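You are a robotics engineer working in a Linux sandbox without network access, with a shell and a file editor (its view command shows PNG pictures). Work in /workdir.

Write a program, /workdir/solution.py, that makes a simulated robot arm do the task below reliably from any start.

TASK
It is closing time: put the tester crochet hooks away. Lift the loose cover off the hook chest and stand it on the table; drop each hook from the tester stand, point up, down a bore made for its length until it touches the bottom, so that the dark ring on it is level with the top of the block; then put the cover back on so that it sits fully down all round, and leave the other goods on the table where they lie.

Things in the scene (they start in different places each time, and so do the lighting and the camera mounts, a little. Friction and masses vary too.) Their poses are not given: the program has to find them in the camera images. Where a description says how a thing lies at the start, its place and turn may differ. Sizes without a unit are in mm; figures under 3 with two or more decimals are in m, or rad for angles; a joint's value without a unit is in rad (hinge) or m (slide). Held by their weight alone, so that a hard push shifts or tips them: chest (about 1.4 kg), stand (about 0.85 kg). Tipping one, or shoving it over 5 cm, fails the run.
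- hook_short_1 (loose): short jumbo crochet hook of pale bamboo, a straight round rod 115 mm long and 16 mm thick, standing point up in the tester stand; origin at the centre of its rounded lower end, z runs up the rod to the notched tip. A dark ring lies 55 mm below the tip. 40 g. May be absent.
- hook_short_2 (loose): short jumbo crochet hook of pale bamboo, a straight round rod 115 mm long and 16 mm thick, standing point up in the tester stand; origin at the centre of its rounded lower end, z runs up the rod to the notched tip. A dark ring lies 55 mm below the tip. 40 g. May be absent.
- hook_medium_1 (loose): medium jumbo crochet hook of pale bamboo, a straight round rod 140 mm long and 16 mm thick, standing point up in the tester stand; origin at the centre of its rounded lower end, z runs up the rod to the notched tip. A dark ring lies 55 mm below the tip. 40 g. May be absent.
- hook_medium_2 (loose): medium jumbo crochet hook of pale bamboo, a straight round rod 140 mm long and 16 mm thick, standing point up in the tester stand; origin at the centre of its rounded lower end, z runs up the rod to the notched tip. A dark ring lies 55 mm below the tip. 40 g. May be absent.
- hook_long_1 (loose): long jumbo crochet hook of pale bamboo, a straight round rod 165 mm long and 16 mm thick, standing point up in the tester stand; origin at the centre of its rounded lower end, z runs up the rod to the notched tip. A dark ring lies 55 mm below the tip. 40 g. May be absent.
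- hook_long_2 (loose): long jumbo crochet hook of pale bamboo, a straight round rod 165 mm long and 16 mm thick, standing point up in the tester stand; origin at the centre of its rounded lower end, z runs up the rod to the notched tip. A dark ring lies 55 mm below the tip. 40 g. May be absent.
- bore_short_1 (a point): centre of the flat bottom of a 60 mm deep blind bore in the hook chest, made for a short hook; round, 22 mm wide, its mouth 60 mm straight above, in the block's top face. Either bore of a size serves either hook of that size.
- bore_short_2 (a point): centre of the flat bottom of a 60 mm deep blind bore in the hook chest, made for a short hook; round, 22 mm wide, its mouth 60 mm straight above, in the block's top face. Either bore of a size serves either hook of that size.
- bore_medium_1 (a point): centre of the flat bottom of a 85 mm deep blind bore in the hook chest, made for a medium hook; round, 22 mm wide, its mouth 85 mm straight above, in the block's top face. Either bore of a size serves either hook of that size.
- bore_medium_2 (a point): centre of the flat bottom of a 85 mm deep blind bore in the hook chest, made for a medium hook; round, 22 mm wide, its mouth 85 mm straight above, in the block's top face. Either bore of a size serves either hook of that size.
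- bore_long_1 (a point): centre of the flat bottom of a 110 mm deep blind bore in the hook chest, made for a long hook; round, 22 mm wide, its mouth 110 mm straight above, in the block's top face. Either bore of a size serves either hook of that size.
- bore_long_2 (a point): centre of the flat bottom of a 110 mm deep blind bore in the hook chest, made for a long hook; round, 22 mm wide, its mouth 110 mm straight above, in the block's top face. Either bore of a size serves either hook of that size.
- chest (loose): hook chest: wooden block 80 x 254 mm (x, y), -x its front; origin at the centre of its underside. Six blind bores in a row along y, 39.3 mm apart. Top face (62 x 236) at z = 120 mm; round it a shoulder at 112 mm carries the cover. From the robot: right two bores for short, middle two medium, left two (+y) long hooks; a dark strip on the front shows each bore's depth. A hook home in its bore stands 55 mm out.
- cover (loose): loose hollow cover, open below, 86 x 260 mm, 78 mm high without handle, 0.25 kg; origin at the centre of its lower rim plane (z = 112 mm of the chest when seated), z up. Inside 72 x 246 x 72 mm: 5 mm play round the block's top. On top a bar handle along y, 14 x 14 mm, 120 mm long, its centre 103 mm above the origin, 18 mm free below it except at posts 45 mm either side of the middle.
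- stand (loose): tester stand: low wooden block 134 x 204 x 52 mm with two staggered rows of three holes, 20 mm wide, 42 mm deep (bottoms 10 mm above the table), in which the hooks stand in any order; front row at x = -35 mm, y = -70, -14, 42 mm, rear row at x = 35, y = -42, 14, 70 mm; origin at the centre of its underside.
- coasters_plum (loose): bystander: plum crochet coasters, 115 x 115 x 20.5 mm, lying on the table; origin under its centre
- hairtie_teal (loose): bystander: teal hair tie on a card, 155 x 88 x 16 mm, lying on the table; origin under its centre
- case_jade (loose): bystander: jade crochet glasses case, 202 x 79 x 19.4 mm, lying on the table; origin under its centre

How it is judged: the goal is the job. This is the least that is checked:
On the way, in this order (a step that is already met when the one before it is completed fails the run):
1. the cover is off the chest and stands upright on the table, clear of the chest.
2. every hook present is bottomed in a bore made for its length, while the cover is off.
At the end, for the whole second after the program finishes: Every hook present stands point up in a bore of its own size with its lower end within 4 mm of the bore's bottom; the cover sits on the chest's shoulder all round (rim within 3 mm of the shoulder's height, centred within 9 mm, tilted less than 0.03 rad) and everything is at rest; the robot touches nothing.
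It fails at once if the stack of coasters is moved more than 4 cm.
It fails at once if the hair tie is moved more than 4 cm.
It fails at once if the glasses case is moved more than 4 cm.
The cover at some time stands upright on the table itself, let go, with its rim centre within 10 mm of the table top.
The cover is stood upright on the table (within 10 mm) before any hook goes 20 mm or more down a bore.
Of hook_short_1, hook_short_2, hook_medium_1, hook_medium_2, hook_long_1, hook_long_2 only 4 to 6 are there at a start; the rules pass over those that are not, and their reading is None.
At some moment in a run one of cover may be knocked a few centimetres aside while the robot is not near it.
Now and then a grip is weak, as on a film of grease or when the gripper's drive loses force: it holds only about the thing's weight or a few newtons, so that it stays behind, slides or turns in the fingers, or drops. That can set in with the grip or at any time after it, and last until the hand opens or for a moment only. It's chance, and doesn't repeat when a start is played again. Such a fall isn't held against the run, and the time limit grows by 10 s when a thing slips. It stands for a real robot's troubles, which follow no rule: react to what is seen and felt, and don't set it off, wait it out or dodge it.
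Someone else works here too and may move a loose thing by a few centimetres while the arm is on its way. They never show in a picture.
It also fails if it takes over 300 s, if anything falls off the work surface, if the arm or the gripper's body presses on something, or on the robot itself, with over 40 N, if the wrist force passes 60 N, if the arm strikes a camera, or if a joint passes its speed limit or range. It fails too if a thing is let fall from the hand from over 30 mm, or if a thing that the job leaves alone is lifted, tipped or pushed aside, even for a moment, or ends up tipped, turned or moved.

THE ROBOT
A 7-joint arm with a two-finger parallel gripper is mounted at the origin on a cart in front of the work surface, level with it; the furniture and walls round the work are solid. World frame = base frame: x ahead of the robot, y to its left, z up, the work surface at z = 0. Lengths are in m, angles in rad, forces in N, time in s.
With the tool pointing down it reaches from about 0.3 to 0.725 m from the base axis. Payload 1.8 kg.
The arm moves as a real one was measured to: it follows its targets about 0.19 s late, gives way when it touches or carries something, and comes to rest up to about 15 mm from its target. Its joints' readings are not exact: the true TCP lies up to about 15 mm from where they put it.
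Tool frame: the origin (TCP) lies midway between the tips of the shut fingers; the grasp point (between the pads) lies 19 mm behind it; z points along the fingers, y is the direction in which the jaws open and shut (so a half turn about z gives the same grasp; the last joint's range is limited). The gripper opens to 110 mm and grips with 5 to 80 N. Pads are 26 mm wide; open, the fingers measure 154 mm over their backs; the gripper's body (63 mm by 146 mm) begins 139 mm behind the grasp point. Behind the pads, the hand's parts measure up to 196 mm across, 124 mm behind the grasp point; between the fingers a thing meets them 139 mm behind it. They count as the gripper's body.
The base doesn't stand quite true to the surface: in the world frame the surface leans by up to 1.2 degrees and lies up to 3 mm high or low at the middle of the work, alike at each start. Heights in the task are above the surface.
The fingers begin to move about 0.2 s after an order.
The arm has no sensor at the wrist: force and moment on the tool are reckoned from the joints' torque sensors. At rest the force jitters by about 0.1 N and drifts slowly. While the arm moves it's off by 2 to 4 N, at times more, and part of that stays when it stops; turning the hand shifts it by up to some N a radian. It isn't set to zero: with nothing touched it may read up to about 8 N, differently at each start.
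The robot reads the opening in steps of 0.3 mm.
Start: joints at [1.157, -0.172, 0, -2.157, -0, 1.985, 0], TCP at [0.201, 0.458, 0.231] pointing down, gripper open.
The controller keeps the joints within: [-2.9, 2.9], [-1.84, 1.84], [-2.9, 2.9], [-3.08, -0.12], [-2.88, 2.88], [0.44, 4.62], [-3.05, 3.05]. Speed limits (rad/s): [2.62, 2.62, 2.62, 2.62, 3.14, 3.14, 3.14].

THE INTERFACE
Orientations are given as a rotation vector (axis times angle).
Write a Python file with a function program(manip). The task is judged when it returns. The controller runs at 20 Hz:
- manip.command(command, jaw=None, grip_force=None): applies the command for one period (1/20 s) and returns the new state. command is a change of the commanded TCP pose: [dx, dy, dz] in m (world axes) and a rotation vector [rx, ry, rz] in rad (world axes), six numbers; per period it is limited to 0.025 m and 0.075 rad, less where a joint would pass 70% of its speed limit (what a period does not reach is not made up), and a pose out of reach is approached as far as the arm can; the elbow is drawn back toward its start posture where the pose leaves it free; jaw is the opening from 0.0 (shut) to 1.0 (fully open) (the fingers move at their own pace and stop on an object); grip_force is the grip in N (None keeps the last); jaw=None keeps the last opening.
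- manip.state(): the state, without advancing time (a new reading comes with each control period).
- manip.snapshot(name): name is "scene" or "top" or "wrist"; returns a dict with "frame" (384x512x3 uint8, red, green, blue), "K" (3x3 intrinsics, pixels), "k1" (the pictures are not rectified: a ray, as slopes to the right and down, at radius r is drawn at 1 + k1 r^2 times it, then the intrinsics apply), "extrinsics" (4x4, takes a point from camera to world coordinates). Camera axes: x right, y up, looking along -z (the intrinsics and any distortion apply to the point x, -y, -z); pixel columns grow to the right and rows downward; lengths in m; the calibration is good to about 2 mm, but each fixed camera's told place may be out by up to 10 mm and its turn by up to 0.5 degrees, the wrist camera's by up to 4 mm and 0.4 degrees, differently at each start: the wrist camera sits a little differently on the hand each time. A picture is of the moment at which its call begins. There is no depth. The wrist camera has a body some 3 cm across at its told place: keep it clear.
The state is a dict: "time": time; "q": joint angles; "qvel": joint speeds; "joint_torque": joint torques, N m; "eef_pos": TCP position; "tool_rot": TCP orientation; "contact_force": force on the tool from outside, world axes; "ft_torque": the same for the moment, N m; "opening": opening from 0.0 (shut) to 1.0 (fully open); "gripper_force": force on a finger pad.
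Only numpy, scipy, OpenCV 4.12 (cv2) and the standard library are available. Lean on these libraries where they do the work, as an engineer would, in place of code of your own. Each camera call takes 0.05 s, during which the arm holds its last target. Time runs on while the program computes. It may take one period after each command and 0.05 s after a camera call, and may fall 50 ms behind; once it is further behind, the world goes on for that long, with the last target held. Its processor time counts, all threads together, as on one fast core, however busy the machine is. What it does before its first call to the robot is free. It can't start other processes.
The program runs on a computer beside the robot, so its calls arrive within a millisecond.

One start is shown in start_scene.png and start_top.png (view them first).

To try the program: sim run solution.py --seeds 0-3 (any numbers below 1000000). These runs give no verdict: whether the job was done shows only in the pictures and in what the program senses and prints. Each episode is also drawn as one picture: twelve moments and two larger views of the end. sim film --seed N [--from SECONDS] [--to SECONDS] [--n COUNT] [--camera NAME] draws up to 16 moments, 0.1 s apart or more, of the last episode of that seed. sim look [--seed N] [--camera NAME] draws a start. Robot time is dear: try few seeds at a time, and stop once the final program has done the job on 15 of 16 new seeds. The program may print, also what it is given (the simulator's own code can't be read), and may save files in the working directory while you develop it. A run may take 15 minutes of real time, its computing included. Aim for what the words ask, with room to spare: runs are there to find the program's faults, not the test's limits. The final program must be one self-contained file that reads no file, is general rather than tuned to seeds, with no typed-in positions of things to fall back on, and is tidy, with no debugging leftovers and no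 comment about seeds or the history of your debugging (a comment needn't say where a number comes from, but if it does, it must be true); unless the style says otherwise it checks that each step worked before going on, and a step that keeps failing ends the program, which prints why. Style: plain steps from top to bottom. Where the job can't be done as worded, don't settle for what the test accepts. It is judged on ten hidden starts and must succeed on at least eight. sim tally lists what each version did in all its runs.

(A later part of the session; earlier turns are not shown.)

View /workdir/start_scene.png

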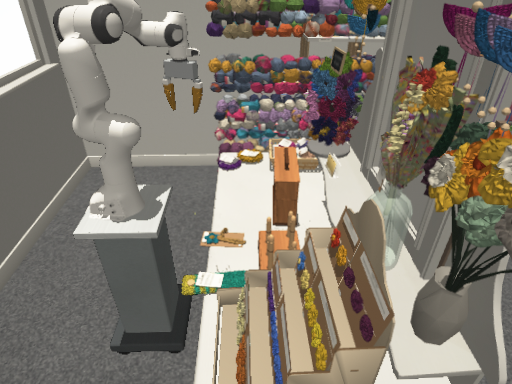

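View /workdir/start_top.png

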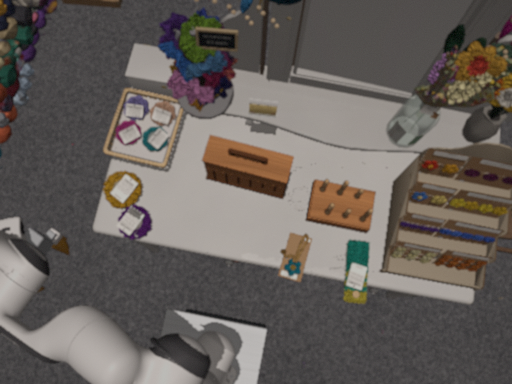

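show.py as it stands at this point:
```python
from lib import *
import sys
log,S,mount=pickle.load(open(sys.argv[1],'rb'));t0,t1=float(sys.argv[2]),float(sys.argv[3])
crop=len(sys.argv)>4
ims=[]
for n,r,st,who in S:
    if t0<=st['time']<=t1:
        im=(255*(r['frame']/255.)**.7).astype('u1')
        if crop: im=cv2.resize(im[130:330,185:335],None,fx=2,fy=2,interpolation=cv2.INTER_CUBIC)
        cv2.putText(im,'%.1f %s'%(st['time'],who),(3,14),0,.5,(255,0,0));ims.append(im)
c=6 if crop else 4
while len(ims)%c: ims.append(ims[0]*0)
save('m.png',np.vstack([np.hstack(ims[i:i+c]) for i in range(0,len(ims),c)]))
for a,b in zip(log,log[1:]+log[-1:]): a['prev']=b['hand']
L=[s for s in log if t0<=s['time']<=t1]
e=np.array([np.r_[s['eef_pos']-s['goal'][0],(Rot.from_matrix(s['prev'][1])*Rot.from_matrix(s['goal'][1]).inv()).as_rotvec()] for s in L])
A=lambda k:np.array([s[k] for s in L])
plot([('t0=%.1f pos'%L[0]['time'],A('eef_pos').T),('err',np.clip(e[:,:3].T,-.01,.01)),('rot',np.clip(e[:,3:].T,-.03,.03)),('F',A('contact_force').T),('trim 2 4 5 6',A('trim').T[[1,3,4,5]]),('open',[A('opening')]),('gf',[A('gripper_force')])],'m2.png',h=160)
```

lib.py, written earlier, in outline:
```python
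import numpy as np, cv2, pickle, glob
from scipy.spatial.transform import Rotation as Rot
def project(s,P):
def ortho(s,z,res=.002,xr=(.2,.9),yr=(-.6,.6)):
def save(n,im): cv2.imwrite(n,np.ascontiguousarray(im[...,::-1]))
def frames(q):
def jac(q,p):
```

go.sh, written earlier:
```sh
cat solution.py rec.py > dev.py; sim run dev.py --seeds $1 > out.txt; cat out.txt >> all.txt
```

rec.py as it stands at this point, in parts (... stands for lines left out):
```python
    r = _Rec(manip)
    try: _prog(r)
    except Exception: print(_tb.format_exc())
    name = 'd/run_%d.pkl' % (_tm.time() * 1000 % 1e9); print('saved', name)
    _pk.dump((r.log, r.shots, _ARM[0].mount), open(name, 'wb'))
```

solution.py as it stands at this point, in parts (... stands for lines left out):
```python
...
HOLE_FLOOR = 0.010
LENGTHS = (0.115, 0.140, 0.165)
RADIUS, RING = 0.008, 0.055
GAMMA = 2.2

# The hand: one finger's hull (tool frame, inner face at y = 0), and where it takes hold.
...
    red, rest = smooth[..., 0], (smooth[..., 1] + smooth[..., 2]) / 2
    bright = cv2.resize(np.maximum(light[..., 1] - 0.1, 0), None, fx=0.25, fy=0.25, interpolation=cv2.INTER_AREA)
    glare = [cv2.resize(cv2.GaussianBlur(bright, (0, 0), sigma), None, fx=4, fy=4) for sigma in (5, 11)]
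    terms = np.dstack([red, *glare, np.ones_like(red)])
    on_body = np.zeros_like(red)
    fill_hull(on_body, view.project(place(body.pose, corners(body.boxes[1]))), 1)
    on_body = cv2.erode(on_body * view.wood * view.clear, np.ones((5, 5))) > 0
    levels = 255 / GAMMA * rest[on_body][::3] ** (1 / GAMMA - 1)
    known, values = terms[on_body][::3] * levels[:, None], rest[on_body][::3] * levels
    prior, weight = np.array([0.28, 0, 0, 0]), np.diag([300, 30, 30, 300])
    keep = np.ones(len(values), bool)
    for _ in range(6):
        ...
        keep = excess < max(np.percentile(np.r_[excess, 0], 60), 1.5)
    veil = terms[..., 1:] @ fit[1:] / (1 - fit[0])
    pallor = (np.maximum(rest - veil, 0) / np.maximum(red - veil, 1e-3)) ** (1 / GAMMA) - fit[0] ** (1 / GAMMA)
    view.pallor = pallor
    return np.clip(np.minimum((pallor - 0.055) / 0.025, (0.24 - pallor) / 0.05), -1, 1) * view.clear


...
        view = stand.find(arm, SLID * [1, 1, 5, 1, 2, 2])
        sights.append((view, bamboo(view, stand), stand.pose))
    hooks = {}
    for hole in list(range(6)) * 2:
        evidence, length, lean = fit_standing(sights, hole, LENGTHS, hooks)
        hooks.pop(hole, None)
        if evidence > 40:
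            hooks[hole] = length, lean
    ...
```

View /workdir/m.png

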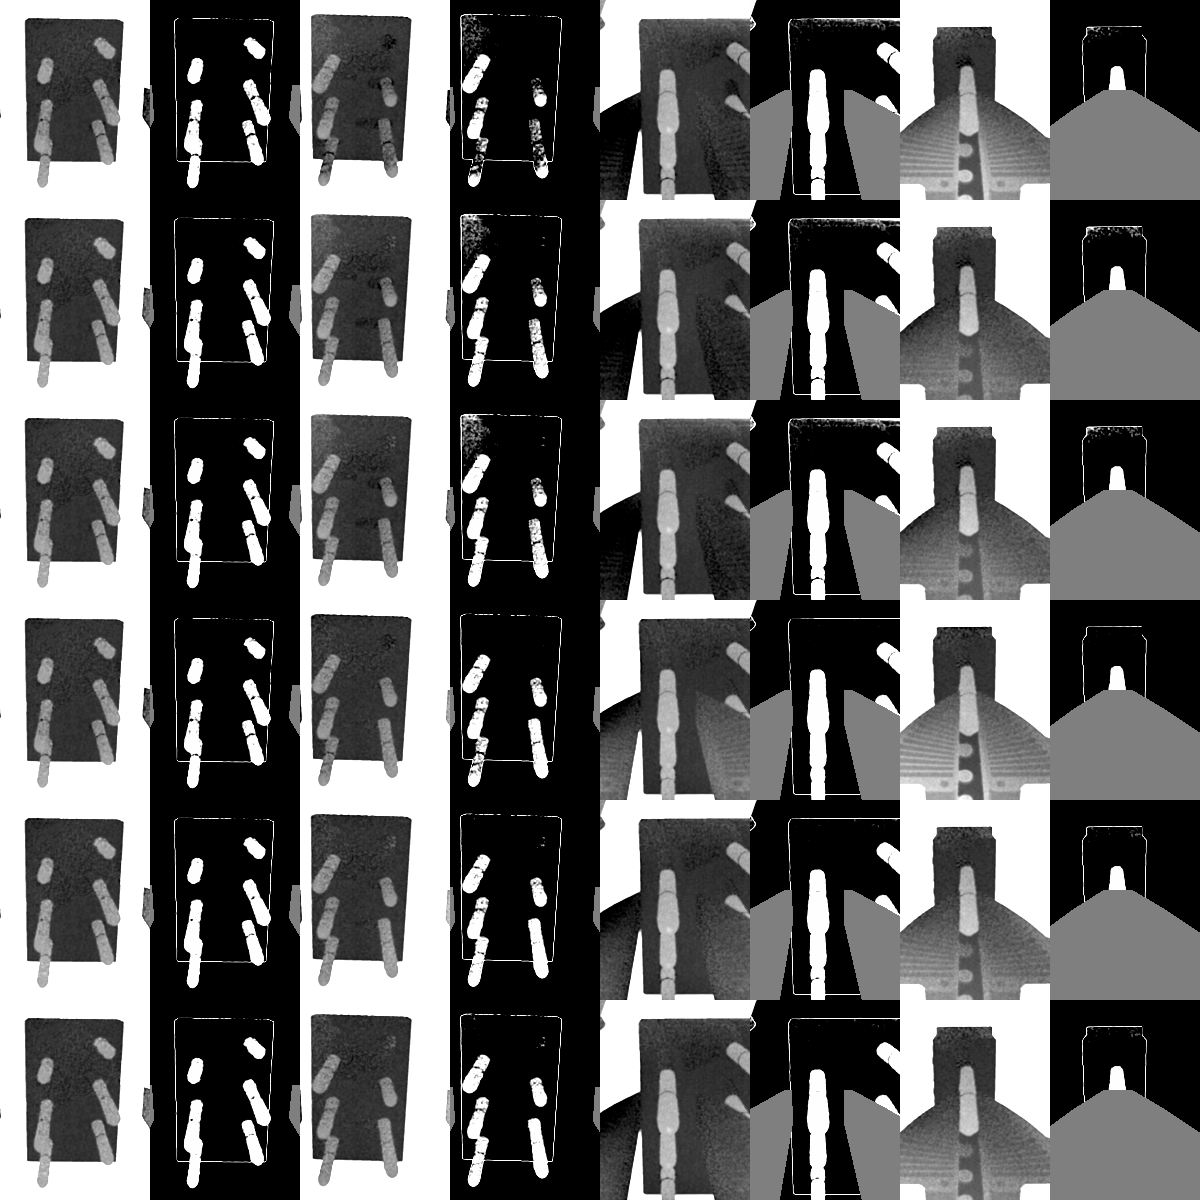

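```bash
cd /workdir; python3 - <<'E'
s=open('solution.py').read()
def rep(a,b):
    global s
    assert s.count(a)==1,a
    s=s.replace(a,b)
rep('GAMMA = 2.2','GAMMA = 1.6  # makes glare add up about linearly')
rep('- 0.1, 0)','- 0.2, 0)')
rep('''    terms = np.dstack([red, *glare, np.ones_like(red)])''','''    rows, columns = np.indices(red.shape, np.float32)
    terms = np.dstack([red, *glare, np.ones_like(red), rows / 100 - 1.9, columns / 100 - 2.5])''')
rep('np.array([0.28, 0, 0, 0]), np.diag([300, 30, 30, 300])','np.array([0.39, 0, 0, 0, 0, 0]), np.diag([300, 30, 30, 300, 300, 300])')
rep('    view.pallor = pallor\n','')
rep('''    for hole in list(range(6)) * 2:
        evidence, length, lean = fit_standing(sights, hole, LENGTHS, hooks)
''','''    for hole in list(range(6)) * 2:
        evidence, length, lean = fit_standing(sights, hole, LENGTHS, hooks)
''')
open('solution.py','w').write(s)
s=open('rec.py').read()
s=s.replace("    name = 'd/run","""    w=[(round(a['time'],2),round(a['gripper_force'],1)) for a,b in zip(r.log[1:],r.log) if a['jaw']==0 and b['jaw']==0 and abs(a['gripper_force']-b['gripper_force'])>3 and b['opening']<.14 and abs(a['opening']-b['opening'])<.02]
    print('GRIPS',w)
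    name = 'd/run""")
open('rec.py','w').write(s)
E
sh go.sh 1-4; cat out.txt | grep -v "hole\|ring" | cut -c1-220
```

```text
seed 1: ran (18.27 s, 0.97 s of it while the program computed)
  peaks (forces smoothed over 0.04 s; joint_speed as a share of its limit): {'wrist_N': 1.89, 'joint_speed': 0.33}
  printed:
    3.9 chest [ 0.578   0.0255  0.0088  0.1695 -0.0166 -0.0017] 0.82
    5.3 chest [ 0.5806  0.0242  0.0028  0.1705 -0.0265 -0.0079] 0.97
    7.1 chest [ 0.5808  0.0266  0.0046  0.171  -0.0305 -0.015 ] 0.85
    7.1 twist [0.0312 0.0062 0.0168] [ 0.1641  0.8543  1.5386 -0.0979 -1.2161 -1.0243 -0.0662  0.3618 -0.5143  1.558   0.3091  0.8393]
    7.1 spot [0.0404 0.0479 0.424  0.04   0.05  ]
    8.1 cover [ 0.5777  0.0346  0.1169  0.1879  0.0065 -0.002 ] 0.82
    9.6 cover refine [-0.0001  0.0003 -0.0003  0.0028 -0.     -0.    ] 0.95
    11.6 grasp [-0.     -0.0018 -0.0167  0.0005 -0.0206 -0.0016] 0.98 0.0114
    14.6 grasp [0. 0. 0. 0. 0. 0.] 0.0 0.0003
    16.9 let go [ 0.425   0.0395  0.0048  0.051   0.0066 -0.002 ] 0.0 [-0.1493  0.0326  0.    ]
    stopped: the cover is not standing upright where it was let go
    GRIPS [(10.57, 45.0), (10.72, 33.6), (10.77, 12.7)]
    saved d/run_218640662.pkl
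seed 2: ran (147.03 s, 4.03 s of it while the program computed)
  peaks (forces smoothed over 0.04 s; joint_speed as a share of its limit): {'wrist_N': 6.46, 'joint_speed': 0.36}; upsets: ['cover knocked at 50.4 s']
  printed:
    4.7 chest [ 0.6045 -0.0685  0.0055 -0.1795  0.0054  0.0005] 0.83
    6.1 chest [ 0.6083 -0.0725 -0.0019 -0.1714 -0.0206 -0.003 ] 0.87
    7.9 chest [ 0.6066 -0.0714  0.0048 -0.1721 -0.0258 -0.008 ] 0.81
    7.9 twist [ 0.0294 -0.0032  0.0199] [-0.1576  0.0066  1.1944  2.2692  0.8966 -3.3717 -2.1116 -0.9032  2.1773  1.4716 -0.1611  0.9969]
    7.9 spot [ 0.0484  0.0552  0.472   0.032  -0.15  ]
    9.4 cover [ 0.6057 -0.0638  0.1172 -0.1531  0.0157 -0.0067] 0.78
    10.9 cover refine [-0.0004  0.     -0.0003  0.0039 -0.     -0.    ] 0.9
    12.9 grasp [ 0.0004 -0.0007  0.0003 -0.002  -0.0095  0.0003] 1.0 0.0114
    16.4 grasp [-0.     -0.0002  0.0002 -0.0003 -0.0036 -0.0002] 1.0 0.0114
    18.2 touch [-4.2959 -0.0422 17.5642] [ 0.     -0.0002 -0.0005]
    18.4 cover down [ 0.0007  0.0004 -0.0024]
    20.5 let go [ 0.4734  0.0297  0.0061 -0.1585  0.0037 -0.0038] 0.93 [-0.1453  0.0703  0.0002]
    22.6 stand [ 0.5938 -0.3436  0.0091 -0.0193  0.0156 -0.0068] 0.79
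    23.8 stand [ 0.5937 -0.344   0.0095 -0.0131  0.0154 -0.0068] 0.81
    23.8 {0: (0.165, array([-0.0138,  0.0218])), 1: (0.165, array([-0.0149,  0.0274])), 2: (0.115, array([-0.0135,  0.0299])), 3: (0.14, array([-0.0125,  0.0226])), 4: (0.115, array([-0.0141,  0.0282])), 5: (0.14, array(
    26.1 stand [ 0.5933 -0.3436  0.0101 -0.0183  0.0155 -0.0067] 0.92
    27.7 stand refine [-0.0005  0.0008  0.0003  0.0089 -0.      0.    ] 0.88
    32.8 chest [ 0.6079 -0.0649  0.006  -0.1563  0.0158 -0.0067] 0.97
    35.1 chest refine [-0.0004  0.0012  0.      0.0018 -0.     -0.    ] 0.98
    35.1 foot [-0.0201  0.0065] 0.83
    35.1 miss [ 0.0035 -0.004   0.0168] [ 0.0115 -0.0199]
    36.7 chest refine [-0.0004 -0.0001 -0.     -0.     -0.     -0.    ] 0.98
    36.7 foot [-0.0163  0.0079] 0.84
    36.7 miss [0.001  0.0006 0.0092] [0.0006 0.0033]
    40.7 touch [-1.0718  0.3896  5.0745] [-0.0007  0.0002 -0.0044]
    40.9 sunk True -0.0004
    42.7 chest refine [ 0.0001  0.0001 -0.      0.0038 -0.     -0.    ] 0.94
    42.7 home 4 0.72
    45.1 stand [ 0.5928 -0.3442  0.0111 -0.0166  0.0154 -0.0067] 0.85
    46.9 stand refine [-0.0008  0.0005 -0.      0.0047 -0.      0.    ] 0.82
    51.9 chest [ 0.608  -0.0646  0.0065 -0.1566  0.0158 -0.0067] 0.94
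    54.1 chest refine [-0.0005  0.0012 -0.0001 -0.0002 -0.     -0.    ] 1.0
    54.1 foot [-0.0219  0.005 ] 0.85
    54.1 miss [ 0.0021 -0.0051  0.016 ] [ 0.0078 -0.0217]
    54.9 chest refine [-0.0003  0.0001 -0.0001  0.0002 -0.     -0.    ] 1.0
    54.9 foot [-0.0196  0.0055] 0.85
    54.9 miss [-0.0003 -0.      0.0096] [-0.0004  0.0044]
    59.1 sunk False -0.0038
    61.0 chest refine [ 0.0002  0.0001 -0.0001  0.0031 -0.     -0.    ] 0.97
    61.0 home 5 0.54
    62.9 stand [ 0.5938 -0.3427  0.0098 -0.0227  0.0153 -0.0066] 0.96
    64.8 stand refine [ 0.0001 -0.     -0.0003  0.0059 -0.     -0.    ] 1.01
    69.6 chest [ 0.6075 -0.0643  0.0068 -0.1547  0.0157 -0.0068] 0.96
    71.9 chest refine [-0.0003  0.0003 -0.0001  0.0024 -0.     -0.    ] 0.94
    71.9 foot [-0.0137  0.0069] 0.84
    71.9 miss [ 0.0012 -0.0021  0.0155] [ 0.0069 -0.014 ]
    73.0 chest refine [-0.0003  0.0001 -0.0001  0.0007 -0.     -0.    ] 0.92
    73.0 foot [-0.0129  0.0069] 0.85
    73.0 miss [-0.0003 -0.0008  0.0112] [-0.0011  0.0006]
    76.7 touch [-0.5365  0.83    4.2382] [-0.0004  0.0002 -0.0043]
    76.8 sunk True 0.0017
    78.7 chest refine [ 0.      0.0001 -0.0001  0.0004 -0.      0.    ] 0.83
    78.7 home 2 0.82
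    80.5 stand [ 0.5934 -0.343   0.0096 -0.0197  0.0153 -0.0068] 0.98
    82.4 stand refine [-0.001  -0.0003 -0.     -0.0005 -0.0001 -0.    ] 0.96
    87.7 chest [ 0.6075 -0.0645  0.007  -0.155   0.0157 -0.0068] 0.97
    90.1 chest refine [-0.0001  0.0014 -0.0001  0.0016 -0.      0.    ] 0.98
    90.1 foot [-0.0133  0.0073] 0.85
    90.1 miss [ 0.0019 -0.0035  0.0152] [ 0.0078 -0.015 ]
    90.8 chest refine [-0.0002 -0.     -0.0001  0.0014 -0.     -0.    ] 0.95
    90.8 foot [-0.0101  0.0083] 0.86
    90.8 miss [ 0.0003 -0.0004  0.0113] [0.0008 0.0044]
    94.3 touch [-0.4334  0.4159  3.3108] [-0.0006  0.0001 -0.0014]
    94.5 sunk True -0.0025
    96.3 chest refine [ 0.     -0.     -0.0002  0.0004 -0.      0.    ] 0.81
    96.3 home 3 0.75
    98.0 stand [ 0.5938 -0.3431  0.01   -0.0187  0.0152 -0.0069] 0.91
    99.8 stand refine [-0.001   0.0007 -0.0004  0.008  -0.      0.    ] 1.05
    104.6 chest [ 0.6072 -0.0645  0.007  -0.153   0.0156 -0.0067] 0.96
    106.1 chest refine [-0.0008  0.0003  0.      0.0034 -0.     -0.    ] 0.93
    106.1 foot [-0.0091  0.0044] 0.8
    106.1 miss [ 0.0024 -0.0012  0.0167] [ 0.0091 -0.0089]
    106.8 chest refine [-0.0001  0.      0.0001  0.0002 -0.     -0.    ] 0.95
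    106.8 foot [-0.011   0.0058] 0.83
    106.8 miss [ 0.0003 -0.0012  0.0107] [ 0.0026 -0.0028]
    109.8 touch [-1.1423  0.0456  4.2813] [ 0.0002  0.     -0.002 ]
    110.0 sunk True 0.0034
    111.8 chest refine [ 0.0002  0.0002  0.0001 -0.0015 -0.      0.    ] 0.95
    111.8 home 0 0.88
    113.2 stand [ 0.5935 -0.3442  0.0096 -0.0208  0.0151 -0.007 ] 0.89
    115.1 stand refine [-0.0004  0.0011 -0.0008  0.0063 -0.     -0.    ] 1.01
    120.4 chest [ 0.6072 -0.0643  0.0075 -0.1536  0.0156 -0.0068] 0.96
    122.2 chest refine [-0.0006 -0.0005 -0.0002  0.0037 -0.     -0.    ] 0.96
    122.2 foot [-0.0076  0.0055] 0.81
    122.2 miss [0.0024 0.0002 0.0163] [ 0.0105 -0.0079]
    122.9 chest refine [-0.0001 -0.0001 -0.0002  0.0006 -0.     -0.    ] 0.92
    122.9 foot [-0.0096  0.0068] 0.82
    122.9 miss [-0.0003 -0.0009  0.0111] [ 0.0018 -0.0027]
    126.0 touch [-0.2983  1.5112  3.9714] [-0.      0.0002 -0.004 ]
    126.1 sunk True 0.0005
    128.0 chest refine [ 0.0002  0.0002 -0.0001 -0.0012 -0.     -0.    ] 0.87
    128.0 home 1 0.85
    129.9 cover [ 0.5143  0.0048  0.0061 -0.157   0.0037 -0.0039] 0.69
    131.5 cover [ 0.5128  0.0059  0.0046 -0.154   0.0038 -0.0039] 0.98
    133.4 cover refine [ 0.0002 -0.0001  0.0004  0.0097 -0.      0.    ] 1.01
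    135.4 grasp [ 0.0007 -0.0001  0.0002 -0.0047 -0.0025  0.0001] 0.76 0.0114
    137.8 chest [ 0.6082 -0.0641  0.0067 -0.1477  0.0155 -0.0068] 0.59
    140.8 grasp [-0.      0.0004 -0.0008 -0.0015  0.0045 -0.0015] 1.0 0.0114
    142.7 touch [-1.7114 -0.2796  5.5247] [-0.0005 -0.0004 -0.0047]
    142.8 cover down [ 0.001   0.0004 -0.0012]
    145.0 let go [ 0.6087 -0.0671  0.1174 -0.1517  0.0082 -0.0089] 0.82 [ 0.0014 -0.0011  0.1107]
    145.0 seat [ 0.0014 -0.0011 -0.0013] [-0.0041 -0.0073 -0.0021]
    done: 6 hooks are in the chest and its cover is on
    GRIPS [(11.88, 45.0), (134.35, 45.0)]
    saved d/run_218921869.pkl
seed 3: ran (128.25 s, 3.85 s of it while the program computed)
  peaks (forces smoothed over 0.04 s; joint_speed as a share of its limit): {'wrist_N': 6.62, 'joint_speed': 0.38}; upsets: ['cover knocked at 41.7 s']
  printed:
    4.5 chest [ 0.5595  0.0047  0.0053 -0.1678 -0.0211  0.011 ] 0.91
    5.8 chest [ 0.5641  0.0054  0.006  -0.1635 -0.0255 -0.0121] 0.87
    7.7 chest [ 0.562   0.0074  0.005  -0.1612 -0.0244 -0.0014] 0.87
    7.7 twist [0.0233 0.0037 0.0069] [-0.18   -0.5278 -0.9489 -0.1942 -0.1285  1.2261  0.3742  0.6563 -0.2772  1.1636  0.1841  0.346 ]
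    7.7 spot [ 0.0399  0.0472  0.42    0.076  -0.05  ]
    8.9 cover [ 0.561   0.0134  0.1174 -0.1558 -0.0005  0.0029] 0.79
    10.5 cover refine [-0.0001  0.0004 -0.0002  0.0036 -0.      0.    ] 0.91
    12.5 grasp [ 0.0003  0.0008 -0.      0.001   0.0033 -0.0009] 0.99 0.0114
    15.8 grasp [ 0.      0.0001 -0.0001  0.0003  0.0012 -0.0007] 1.01 0.0114
    17.8 touch [-0.6194  0.8869  6.4513] [-0.0013 -0.0001 -0.0044]
    18.0 cover down [ 0.0021  0.0004 -0.0025]
    20.3 let go [ 0.4227  0.0744  0.004  -0.0587  0.0012 -0.0023] 1.0 [-0.146   0.0387 -0.0017]
    22.5 stand [ 0.5938 -0.3187  0.0102  0.1771 -0.0006  0.0027] 0.92
    23.9 stand [ 0.5942 -0.32    0.0089  0.1801 -0.0007  0.0025] 0.91
    23.9 {0: (0.115, array([-0.009 ,  0.0128])), 1: (0.165, array([-0.0081,  0.0151])), 2: (0.115, array([-0.0092,  0.016 ])), 4: (0.14, array([-0.0064,  0.0162])), 5: (0.14, array([-0.0105,  0.015 ]))}
    25.9 stand [ 0.5943 -0.3188  0.0103  0.1786 -0.0008  0.0025] 0.91
    28.1 stand refine [ 0.0001  0.0011  0.0001  0.0058 -0.      0.    ] 0.84
    33.2 chest [ 0.5621  0.0106  0.0058 -0.1589 -0.0004  0.0028] 0.95
    35.5 chest refine [-0.001   0.0028 -0.      0.0031 -0.     -0.    ] 0.98
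    35.5 foot [-0.0072  0.0005] 0.91
    35.5 miss [ 0.003  -0.0038  0.0163] [ 0.0055 -0.0066]
    36.2 chest refine [-0.0001  0.0002 -0.      0.0001 -0.     -0.    ] 0.95
    36.2 foot [-0.0076  0.001 ] 0.91
    36.2 miss [-0.0004 -0.0002  0.0116] [-0.0007 -0.0019]
    40.2 touch [-2.667  -1.0695  5.2583] [-0.0007 -0.0005 -0.0044]
    40.4 sunk True 0.0012
    42.2 chest refine [ 0.0002  0.0002  0.0001  0.0031 -0.     -0.    ] 1.0
    42.2 home 4 0.93
    44.2 stand [ 0.5943 -0.318   0.0101  0.1818 -0.0008  0.0024] 0.98
    46.0 stand refine [ 0.0007  0.001  -0.0001  0.0013 -0.     -0.    ] 1.01
    51.6 chest [ 0.5621  0.0112  0.006  -0.1579 -0.0004  0.0028] 0.96
    53.8 chest refine [-0.0006  0.0016  0.      0.0022 -0.     -0.    ] 0.95
    53.8 foot [-0.0057 -0.002 ] 0.9
    53.8 miss [ 0.0022 -0.0015  0.0167] [ 0.0029 -0.0033]
    54.5 chest refine [ 0.     -0.0001 -0.0001  0.0011  0.     -0.    ] 0.96
    54.5 foot [-0.0033  0.0018] 0.89
    54.5 miss [-0.0002 -0.0007  0.0111] [ 0.0023 -0.0013]
    58.0 touch [-0.6627 -0.8031  4.2889] [-0.0004 -0.0003 -0.0033]
    58.2 sunk True 0.0017
    60.0 chest refine [ 0.      0.0002 -0.0002  0.0012  0.     -0.    ] 0.98
    60.0 home 2 0.96
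    61.9 stand [ 0.5942 -0.3178  0.0109  0.1787 -0.0009  0.0021] 0.99
    63.7 stand refine [ 0.0003  0.0013 -0.0006  0.0036 -0.0001 -0.    ] 0.98
    69.0 chest [ 0.562   0.0111  0.006  -0.1576 -0.0004  0.0028] 0.97
    71.4 chest refine [-0.0007  0.0022 -0.0001  0.0027 -0.     -0.    ] 0.98
    71.4 foot [-0.0041 -0.0028] 0.9
    71.4 miss [ 0.0002 -0.0029  0.0162] [-0.0026 -0.0046]
    72.1 chest refine [-0.0001  0.0001 -0.     -0.     -0.     -0.    ] 1.0
    72.1 foot [-0.0038 -0.0026] 0.91
    72.1 miss [-0.0003 -0.0004  0.0108] [-0.0014 -0.0018]
    75.5 touch [-0.4531  0.1842  2.6742] [-0.0004 -0.0002 -0.001 ]
    75.7 sunk True 0.0014
    77.5 chest refine [ 0.0001  0.      0.      0.0019 -0.      0.    ] 1.02
    77.5 home 3 0.94
    79.3 stand [ 0.5944 -0.3188  0.0103  0.1789 -0.001   0.0021] 0.96
    81.1 stand refine [ 0.0003  0.0017 -0.0003  0.0071 -0.      0.    ] 1.0
    86.4 chest [ 0.5619  0.0115  0.006  -0.1562 -0.0004  0.0028] 0.95
    88.2 chest refine [-0.0004  0.     -0.      0.0028  0.     -0.    ] 0.98
    88.2 foot [ 0.     -0.0029] 0.88
    88.2 miss [-0.0009  0.0009  0.0161] [-0.003   0.0015]
    91.5 touch [-1.7669  0.0242  4.4781] [-0.     -0.     -0.0044]
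    91.6 sunk True 0.0029
    93.5 chest refine [ 0.0002  0.0007  0.0001  0.0002 -0.     -0.    ] 0.99
    93.5 home 0 0.96
    95.3 stand [ 0.5942 -0.3191  0.0103  0.1781 -0.0011  0.0022] 1.01
    97.2 stand refine [ 0.0001  0.0011 -0.0006  0.0091 -0.0001 -0.    ] 0.94
    102.9 chest [ 0.5619  0.0115  0.0061 -0.1557 -0.0004  0.0028] 0.97
    104.9 chest refine [-0.0004  0.0009 -0.      0.0028 -0.     -0.    ] 0.96
    104.9 foot [ 0.     -0.0029] 0.86
    104.9 miss [-0.0005 -0.0004  0.0164] [-0.0028  0.0007]
    108.1 touch [-0.3543 -1.1837  3.7631] [-0.0001 -0.0001 -0.0014]
    108.3 sunk True 0.0008
    110.1 chest refine [ 0.      0.     -0.0001 -0.0004  0.     -0.    ] 0.93
    110.1 home 1 0.97
    111.8 cover [ 0.3781  0.0715  0.0038 -0.0584  0.0011 -0.0023] 0.93
    113.0 cover [ 0.3776  0.0733  0.0038 -0.0524  0.001  -0.0023] 1.01
    114.7 cover refine [-0.0001  0.0008 -0.0002  0.0019 -0.     -0.    ] 0.99
    116.7 grasp [ 0.0004  0.0004 -0.0003 -0.0011 -0.0051 -0.0015] 0.94 0.0114
    119.3 chest [ 0.5621  0.0111  0.0057 -0.1551 -0.0004  0.0028] 0.69
    122.0 grasp [ 0.      0.0005 -0.      0.0018  0.0094 -0.001 ] 0.99 0.0114
    124.0 touch [-1.9256 -0.0507  5.8253] [-0.0008 -0.0001 -0.0052]
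    124.2 cover down [ 0.0017  0.0004 -0.0008]
    126.2 let go [ 0.5639  0.01    0.1174 -0.1579 -0.0015  0.0047] 0.88 [ 0.0017 -0.0009  0.1117]
    126.2 seat [ 0.0017 -0.0009 -0.0003] [-0.0028 -0.0011  0.0019]
    done: 5 hooks are in the chest and its cover is on
    GRIPS [(11.43, 45.0), (115.64, 45.0)]
    saved d/run_218867156.pkl
seed 4: ran (146.89 s, 3.64 s of it while the program computed)
  peaks (forces smoothed over 0.04 s; joint_speed as a share of its limit): {'wrist_N': 6.22, 'joint_speed': 0.43}
  printed:
    4.2 chest [ 0.5544  0.0206  0.0053 -0.2148 -0.0107  0.0037] 0.85
    5.5 chest [ 0.558   0.0214  0.0009 -0.2089 -0.0193 -0.0085] 1.04
    7.3 chest [ 0.5554  0.0217  0.0036 -0.2085 -0.0222 -0.0039] 0.81
    7.3 twist [0.0275 0.0018 0.0054] [-0.3555 -0.3693  0.9055  1.6396  1.0764 -1.4536 -1.2841 -0.7072  0.5482  1.3743  0.0921  0.268 ]
    7.3 spot [ 0.037   0.0439  0.42    0.088  -0.1   ]
    8.2 cover [ 0.5545  0.0282  0.1161 -0.2039  0.01   -0.0011] 0.75
    9.8 cover refine [-0.0002  0.0003 -0.0003  0.0031 -0.      0.    ] 0.84
    11.8 grasp [ 0.0002  0.0006  0.0001  0.0011 -0.001  -0.0004] 1.01 0.0114
    15.2 grasp [ 0.     -0.     -0.      0.0004 -0.0004 -0.0006] 1.01 0.0114
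    17.1 touch [-4.7827 -0.0264 15.276 ] [ 0.0001  0.0001 -0.0004]
    17.2 cover down [ 0.001   0.0003 -0.0025]
    19.6 let go [ 0.4221  0.0867  0.0031 -0.1067  0.0117 -0.0025] 1.0 [-0.1416  0.0292 -0.0014]
    21.4 stand [ 0.5902 -0.2619  0.0086  0.2972  0.0099 -0.0012] 0.94
    22.9 stand [ 0.5903 -0.2634  0.008   0.2997  0.0098 -0.0013] 0.86
    22.9 {0: (0.14, array([-0.0105,  0.027 ])), 1: (0.165, array([-0.0065,  0.0261])), 2: (0.115, array([-0.009 ,  0.0256])), 3: (0.14, array([-0.0071,  0.0233])), 4: (0.165, array([-0.0087,  0.026 ])), 5: (0.115, array(
    25.1 stand [ 0.5903 -0.2611  0.0091  0.2978  0.0097 -0.0016] 0.99
    27.2 stand refine [-0.0002  0.0002 -0.0003  0.001  -0.     -0.    ] 0.95
    32.0 chest [ 0.5563  0.0263  0.0048 -0.207   0.0101 -0.0011] 0.94
    34.1 chest refine [-0.0012  0.0026 -0.      0.0012 -0.     -0.    ] 0.93
    34.1 foot [-0.0222 -0.0005] 0.85
    34.1 miss [ 0.0017 -0.0061  0.0148] [ 0.0012 -0.0214]
    35.4 chest refine [-0.0003 -0.0001 -0.      0.0004 -0.     -0.    ] 0.93
    35.4 foot [-0.0251  0.0006] 0.85
    35.4 miss [ 0.0013 -0.0009  0.0095] [ 0.0013 -0.0035]
    36.0 chest refine [-0.      0.     -0.      0.0005 -0.     -0.    ] 0.95
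    36.0 foot [-0.0243  0.0003] 0.84
    36.0 miss [ 0.0003 -0.0006  0.0114] [0.0006 0.0003]
    39.8 touch [-0.4535  0.0443  3.1093] [-0.0006 -0.0003 -0.0012]
    40.0 sunk True 0.0003
    41.8 chest refine [ 0.0003  0.0004 -0.      0.0027 -0.     -0.    ] 0.85
    41.8 home 4 0.52
    44.1 stand [ 0.5899 -0.262   0.0099  0.2973  0.0096 -0.0016] 0.96
    46.2 stand refine [-0.0003  0.0008 -0.0001  0.0058 -0.      0.    ] 0.95
    51.1 chest [ 0.5563  0.0267  0.0052 -0.2069  0.0101 -0.0011] 0.93
    53.7 chest refine [-0.0012  0.0023 -0.      0.0041 -0.     -0.    ] 1.0
    53.7 foot [-0.0196  0.0043] 0.82
    53.7 miss [ 0.0024 -0.0052  0.0167] [ 0.0048 -0.0197]
    55.0 chest refine [-0.0004  0.0005 -0.     -0.0016 -0.     -0.    ] 1.0
    55.0 foot [-0.0238  0.0042] 0.82
    55.0 miss [ 0.0011 -0.0005  0.01  ] [-0.001  -0.0029]
    59.0 touch [-0.3923  0.9193  3.0354] [-0.0008 -0.0001 -0.0015]
    59.2 sunk True -0.002
    61.0 chest refine [ 0.0002  0.0001  0.     -0.0011  0.     -0.    ] 0.97
    61.0 home 5 0.73
    63.4 stand [ 0.59   -0.2616  0.0098  0.2966  0.0096 -0.0017] 0.99
    65.3 stand refine [-0.0003  0.0007 -0.0008  0.001  -0.     -0.    ] 0.96
    70.4 chest [ 0.5561  0.0267  0.0057 -0.2054  0.0101 -0.0011] 0.97
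    72.7 chest refine [-0.0008  0.0012 -0.      0.0016 -0.     -0.    ] 1.0
    72.7 foot [-0.02    0.0026] 0.82
    72.7 miss [ 0.0006 -0.0034  0.0164] [ 0.0025 -0.0198]
    73.5 chest refine [-0.0003 -0.0001 -0.      0.     -0.     -0.    ] 0.99
    73.5 foot [-0.0264  0.0025] 0.84
    73.5 miss [-0.0004 -0.0011  0.0096] [-0.0016 -0.0065]
    77.0 touch [-1.6465  1.2182  4.0128] [-0.0007 -0.0002 -0.0035]
    77.2 sunk True -0.001
    79.2 chest refine [ 0.0002  0.0005 -0.0002  0.0015  0.     -0.    ] 0.95
    79.2 home 2 0.83
    81.2 stand [ 0.5899 -0.2627  0.0096  0.2972  0.0095 -0.0017] 0.99
    82.8 stand refine [-0.0006  0.0007 -0.0004  0.0078 -0.0001  0.    ] 0.93
    88.2 chest [ 0.5561  0.0268  0.0058 -0.2056  0.01   -0.0012] 0.91
    90.6 chest refine [-0.0009  0.002  -0.0001  0.0013 -0.     -0.    ] 0.98
    90.6 foot [-0.0181  0.0031] 0.84
    90.6 miss [ 0.0011 -0.0044  0.0168] [ 0.003  -0.0187]
    91.4 chest refine [-0.0002  0.     -0.0001  0.0001 -0.     -0.    ] 0.98
    91.4 foot [-0.0216  0.0045] 0.86
    91.4 miss [-0.0002 -0.001   0.009 ] [-0.0003 -0.004 ]
    95.2 sunk False -0.003
    97.1 chest refine [ 0.0003  0.0001 -0.0001  0.002   0.     -0.    ] 0.88
    97.1 home 3 0.78
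    98.6 stand [ 0.5904 -0.2613  0.0085  0.299   0.0094 -0.0017] 1.01
    100.4 stand refine [ 0.0002  0.0011 -0.0003  0.0015 -0.     -0.    ] 1.03
    105.8 chest [ 0.5558  0.0272  0.006  -0.2039  0.01   -0.0012] 0.91
    107.7 chest refine [-0.0006  0.0001 -0.      0.0021 -0.     -0.    ] 0.95
    107.7 foot [-0.0138  0.0045] 0.82
    107.7 miss [ 0.0001 -0.0013  0.0159] [ 0.0041 -0.0136]
    110.7 touch [-0.8354  0.1102  3.3663] [-0.0001 -0.0001 -0.0013]
    110.9 sunk True 0.0016
    112.7 chest refine [ 0.0002  0.0004  0.      0.     -0.     -0.    ] 0.97
    112.7 home 0 0.92
    114.1 stand [ 0.5902 -0.262   0.009   0.2957  0.0094 -0.0018] 1.0
    115.9 stand refine [-0.0004  0.0013 -0.0004  0.0086 -0.     -0.    ] 1.04
    120.9 chest [ 0.5559  0.0272  0.0062 -0.2047  0.01   -0.0012] 0.94
    123.0 chest refine [-0.0007  0.0002 -0.0001  0.0032 -0.     -0.    ] 0.97
    123.0 foot [-0.0177  0.002 ] 0.78
    123.0 miss [ 0.     -0.0013  0.016 ] [ 0.0018 -0.0175]
    123.9 chest refine [-0.0002 -0.0001 -0.0001  0.0002 -0.      0.    ] 0.98
    123.9 foot [-0.0251  0.002 ] 0.79
    123.9 miss [-0.0007 -0.0008  0.0098] [-0.0003 -0.0073]
    127.0 touch [-0.3305 -0.2136  4.278 ] [-0.0004 -0.0002 -0.005 ]
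    127.2 sunk True -0.0005
    129.0 chest refine [ 0.0004  0.0004 -0.0004 -0.0005  0.      0.    ] 0.89
    129.0 home 1 0.79
    130.3 cover [ 0.422   0.0862  0.0034 -0.107   0.0117 -0.0025] 0.98
    131.8 cover [ 0.4212  0.0878  0.0033 -0.1016  0.0116 -0.0024] 1.02
    133.5 cover refine [-0.0002  0.0005 -0.0004  0.0028 -0.     -0.    ] 1.05
    135.5 grasp [ 0.0003  0.0009  0.0002 -0.0003  0.0006 -0.0009] 1.0 0.0101
    137.9 chest [ 0.556   0.0271  0.0052 -0.2022  0.01   -0.0012] 0.63
    140.7 grasp [ 0.0001  0.0003 -0.0003  0.0005  0.0032 -0.001 ] 1.0 0.0101
    142.8 touch [-2.7083  1.2543  6.6977] [-0.0003 -0.0001 -0.005 ]
    143.0 cover down [ 0.0006  0.0003 -0.0019]
    145.0 let go [ 0.5567  0.0247  0.1163 -0.2041  0.0052 -0.0023] 0.83 [ 0.0011 -0.0011  0.1112]
    145.0 seat [ 0.0011 -0.0011 -0.0008] [-0.0018 -0.0048 -0.0011]
    done: 6 hooks are in the chest and its cover is on
    GRIPS [(10.75, 45.0), (30.47, 18.5), (30.52, 3.7), (66.47, 18.4), (66.52, 3.1), (134.44, 45.0)]
    saved d/run_218937082.pkl
seed 1 drawn, picture: /workdir/pics/film_30_1.png
seed 2 drawn, picture: /workdir/pics/film_30_2.png
seed 3 drawn, picture: /workdir/pics/film_30_3.png
seed 4 drawn, picture: /workdir/pics/film_30_4.png
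4 run
```

View /workdir/pics/film_30_1.png

View /workdir/pics/film_30_2.png

```bash
cd /workdir; python3 show.py d/run_218640662.pkl 9 20; python3 -c "
from lib import *
for f,a,b in(('d/run_218640662.pkl',10.3,13.6),('d/run_218937082.pkl',30.2,31.2),('d/run_218937082.pkl',66.2,67.2)):
  log,S,m=pickle.load(open(f,'rb'))
  print([(round(s['time'],2),round(s['gripper_force'],1),round(s['opening']*110,1),round(float(s['eef_pos'][2]),3)) for s in log if a<s['time']<b])
"; sim tally
```

View /workdir/m.png

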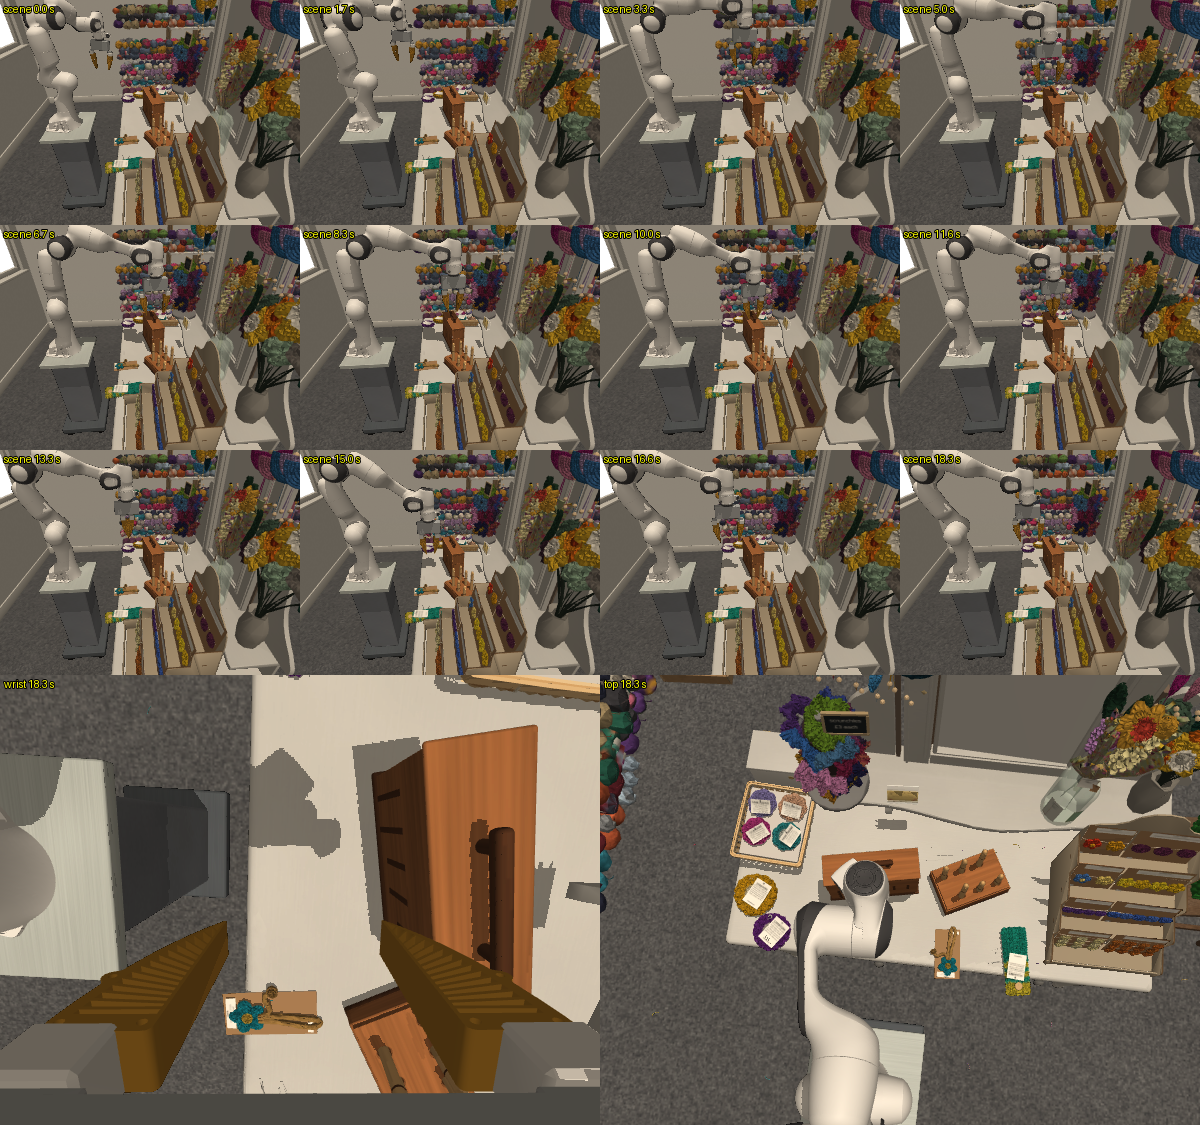

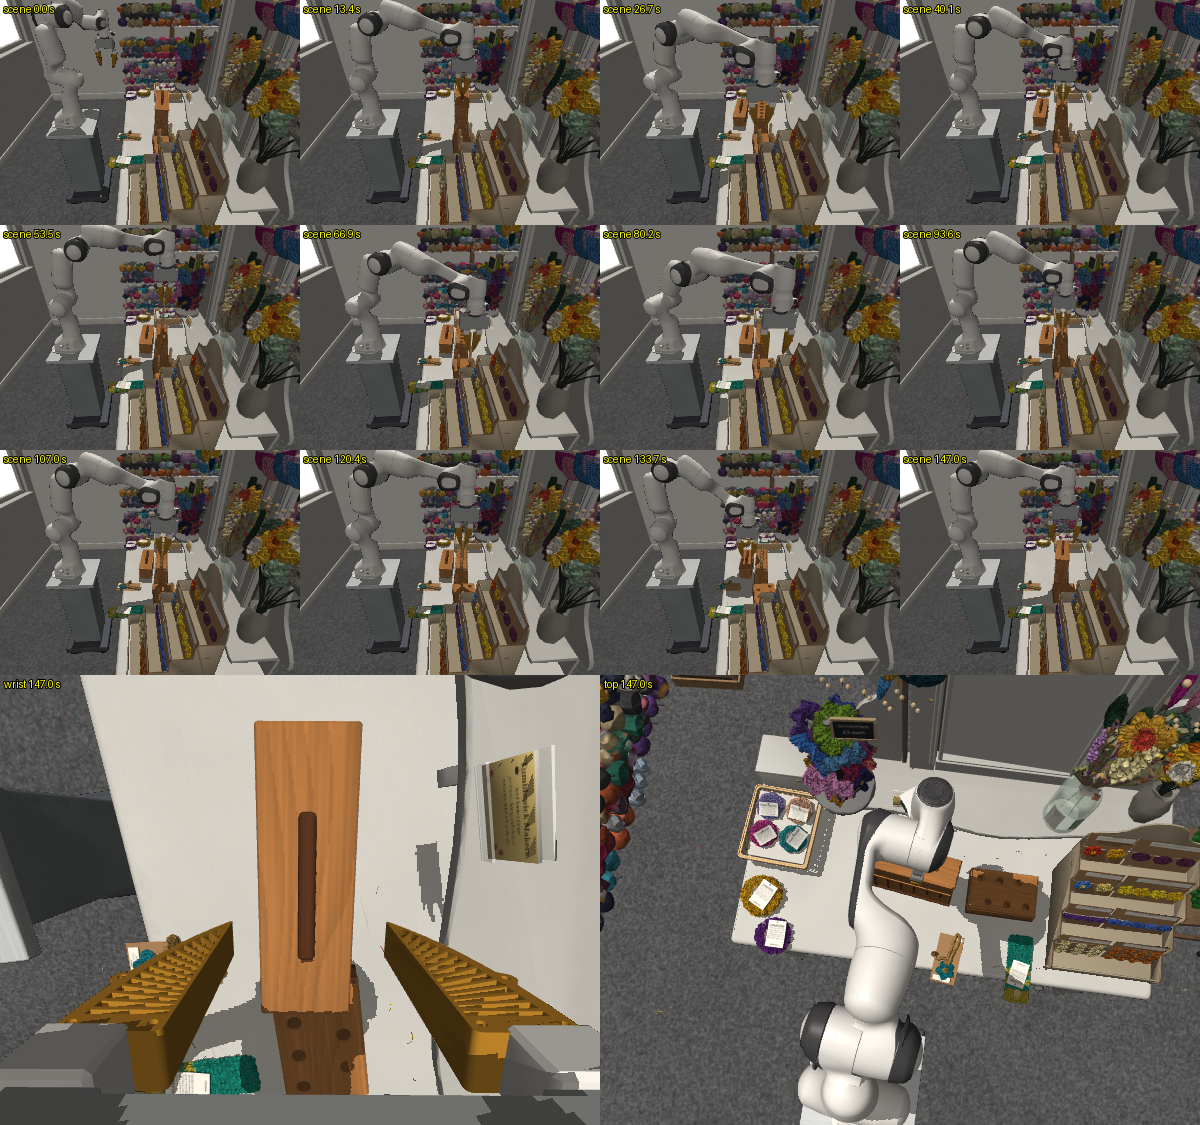

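```text
[(10.32, 0.0, 55.0, 0.205), (10.37, 0.0, 55.0, 0.205), (10.42, 0.0, 45.9, 0.205), (10.47, 0.0, 29.3, 0.205), (10.52, 27.5, 11.7, 0.205), (10.57, 45.0, 11.4, 0.205), (10.62, 45.0, 11.4, 0.205), (10.67, 45.0, 11.4, 0.205), (10.72, 33.6, 10.7, 0.205), (10.77, 12.7, 12.4, 0.205), (10.82, 11.2, 12.4, 0.204), (10.87, 11.0, 12.7, 0.204), (10.92, 11.0, 12.7, 0.204), (10.97, 11.0, 12.7, 0.204), (11.02, 11.0, 12.7, 0.205), (11.07, 11.0, 12.7, 0.205), (11.12, 11.0, 12.7, 0.205), (11.17, 11.0, 12.7, 0.205), (11.22, 11.0, 12.7, 0.207), (11.27, 11.0, 12.7, 0.209), (11.32, 11.0, 12.7, 0.212), (11.37, 11.0, 12.7, 0.215), (11.42, 11.0, 12.4, 0.218), (11.47, 11.0, 12.0, 0.22), (11.52, 11.0, 11.7, 0.222), (11.57, 11.0, 11.4, 0.224), (11.62, 11.0, 11.4, 0.224), (11.72, 11.0, 11.4, 0.224), (11.77, 11.0, 11.4, 0.224), (11.82, 11.0, 11.4, 0.224), (11.87, 11.0, 11.4, 0.224), (11.92, 11.0, 11.1, 0.224), (11.97, 11.0, 11.1, 0.225), (12.02, 10.9, 9.8, 0.227), (12.07, 0.0, 3.6, 0.231), (12.12, 0.0, 1.3, 0.237), (12.17, 0.0, 0.3, 0.243), (12.22, 0.0, 0.3, 0.249), (12.27, 0.0, 0.3, 0.254), (12.32, 0.0, 0.3, 0.257), (12.37, 0.0, 0.3, 0.259), (12.42, 0.0, 0.3, 0.26), (12.47, 0.0, 0.3, 0.259), (12.52, 0.0, 0.3, 0.258), (12.57, 0.0, 0.3, 0.256), (12.62, 0.0, 0.3, 0.255), (12.67, 0.0, 0.3, 0.255), (12.72, 0.0, 0.3, 0.255), (12.77, 0.0, 0.3, 0.257), (12.82, 0.0, 0.3, 0.258), (12.87, 0.0, 0.3, 0.26), (12.92, 0.0, 0.3, 0.26), (12.97, 0.0, 0.3, 0.261), (13.02, 0.0, 0.3, 0.261), (13.07, 0.0, 0.3, 0.26), (13.12, 0.0, 0.3, 0.259), (13.17, 0.0, 0.3, 0.258), (13.22, 0.0, 0.3, 0.257), (13.27, 0.0, 0.3, 0.255), (13.32, 0.0, 0.3, 0.253), (13.37, 0.0, 0.3, 0.25), (13.42, 0.0, 0.3, 0.246), (13.47, 0.0, 0.3, 0.242), (13.52, 0.0, 0.3, 0.237), (13.57, 0.0, 0.3, 0.231)]
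[(30.22, 25.0, 13.3, 0.217), (30.27, 25.0, 13.3, 0.223), (30.32, 25.0, 13.3, 0.231), (30.37, 25.0, 13.3, 0.241), (30.42, 25.0, 13.3, 0.253), (30.47, 18.5, 13.0, 0.266), (30.52, 3.7, 14.6, 0.279), (30.57, 2.6, 15.0, 0.292), (30.62, 25.0, 12.4, 0.304), (30.67, 25.0, 12.4, 0.314), (30.72, 25.0, 12.4, 0.322), (30.77, 25.0, 12.4, 0.327), (30.82, 25.0, 12.4, 0.33), (30.87, 25.0, 12.4, 0.33), (30.92, 25.0, 12.4, 0.329), (30.97, 25.0, 12.4, 0.327), (31.02, 25.0, 12.4, 0.324), (31.07, 25.0, 12.4, 0.322), (31.12, 25.0, 12.4, 0.321), (31.17, 25.0, 12.4, 0.321)]
[(66.22, 0.0, 32.9, 0.117), (66.27, 0.4, 16.0, 0.117), (66.32, 25.0, 12.7, 0.117), (66.37, 25.0, 12.7, 0.117), (66.42, 25.0, 12.7, 0.117), (66.47, 18.4, 13.0, 0.117), (66.52, 3.1, 15.0, 0.117), (66.57, 1.1, 15.3, 0.117), (66.62, 0.9, 15.6, 0.117), (66.67, 0.9, 15.6, 0.117), (66.72, 0.9, 15.6, 0.117), (66.82, 0.9, 15.6, 0.117), (66.87, 0.9, 15.6, 0.117), (66.92, 0.9, 15.6, 0.117), (66.97, 0.9, 15.6, 0.117), (67.02, 0.9, 15.6, 0.118), (67.07, 0.9, 15.6, 0.119), (67.12, 25.0, 12.4, 0.121), (67.17, 25.0, 12.4, 0.123)]
version 1, probe0.py: 12 runs, on seeds 0-11; peak wrist force 0 N, highest fall 0 mm, largest shift of a thing to be left alone 0 mm
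version 2, probe1.py: 1 runs, on seeds 0; peak wrist force 2 N, highest fall 0 mm, largest shift of a thing to be left alone 0 mm
version 3, probe1.py: 1 runs, on seeds 0; peak wrist force 3 N, highest fall 0 mm, largest shift of a thing to be left alone 0 mm
version 4, dev.py: 1 runs, on seeds 0; peak wrist force 23 N, highest fall 1 mm, largest shift of a thing to be left alone 2 mm
version 5, dev.py: 1 runs, on seeds 1; peak wrist force 3 N, highest fall 0 mm, largest shift of a thing to be left alone 0 mm
version 6, dev.py: 1 runs, on seeds 1; peak wrist force 13 N, highest fall 0 mm, largest shift of a thing to be left alone 0 mm
version 7, dev.py: 1 runs, on seeds 1; peak wrist force 5 N, highest fall 0 mm, largest shift of a thing to be left alone 0 mm
version 8, dev.py: 8 runs, on seeds 2-9; peak wrist force 2 N, highest fall 0 mm, largest shift of a thing to be left alone 0 mm
version 9, dev.py: 4 runs, on seeds 1-4; peak wrist force 7 N, highest fall 0 mm, largest shift of a thing to be left alone 0 mm
The program as it stands hasn't run.
```

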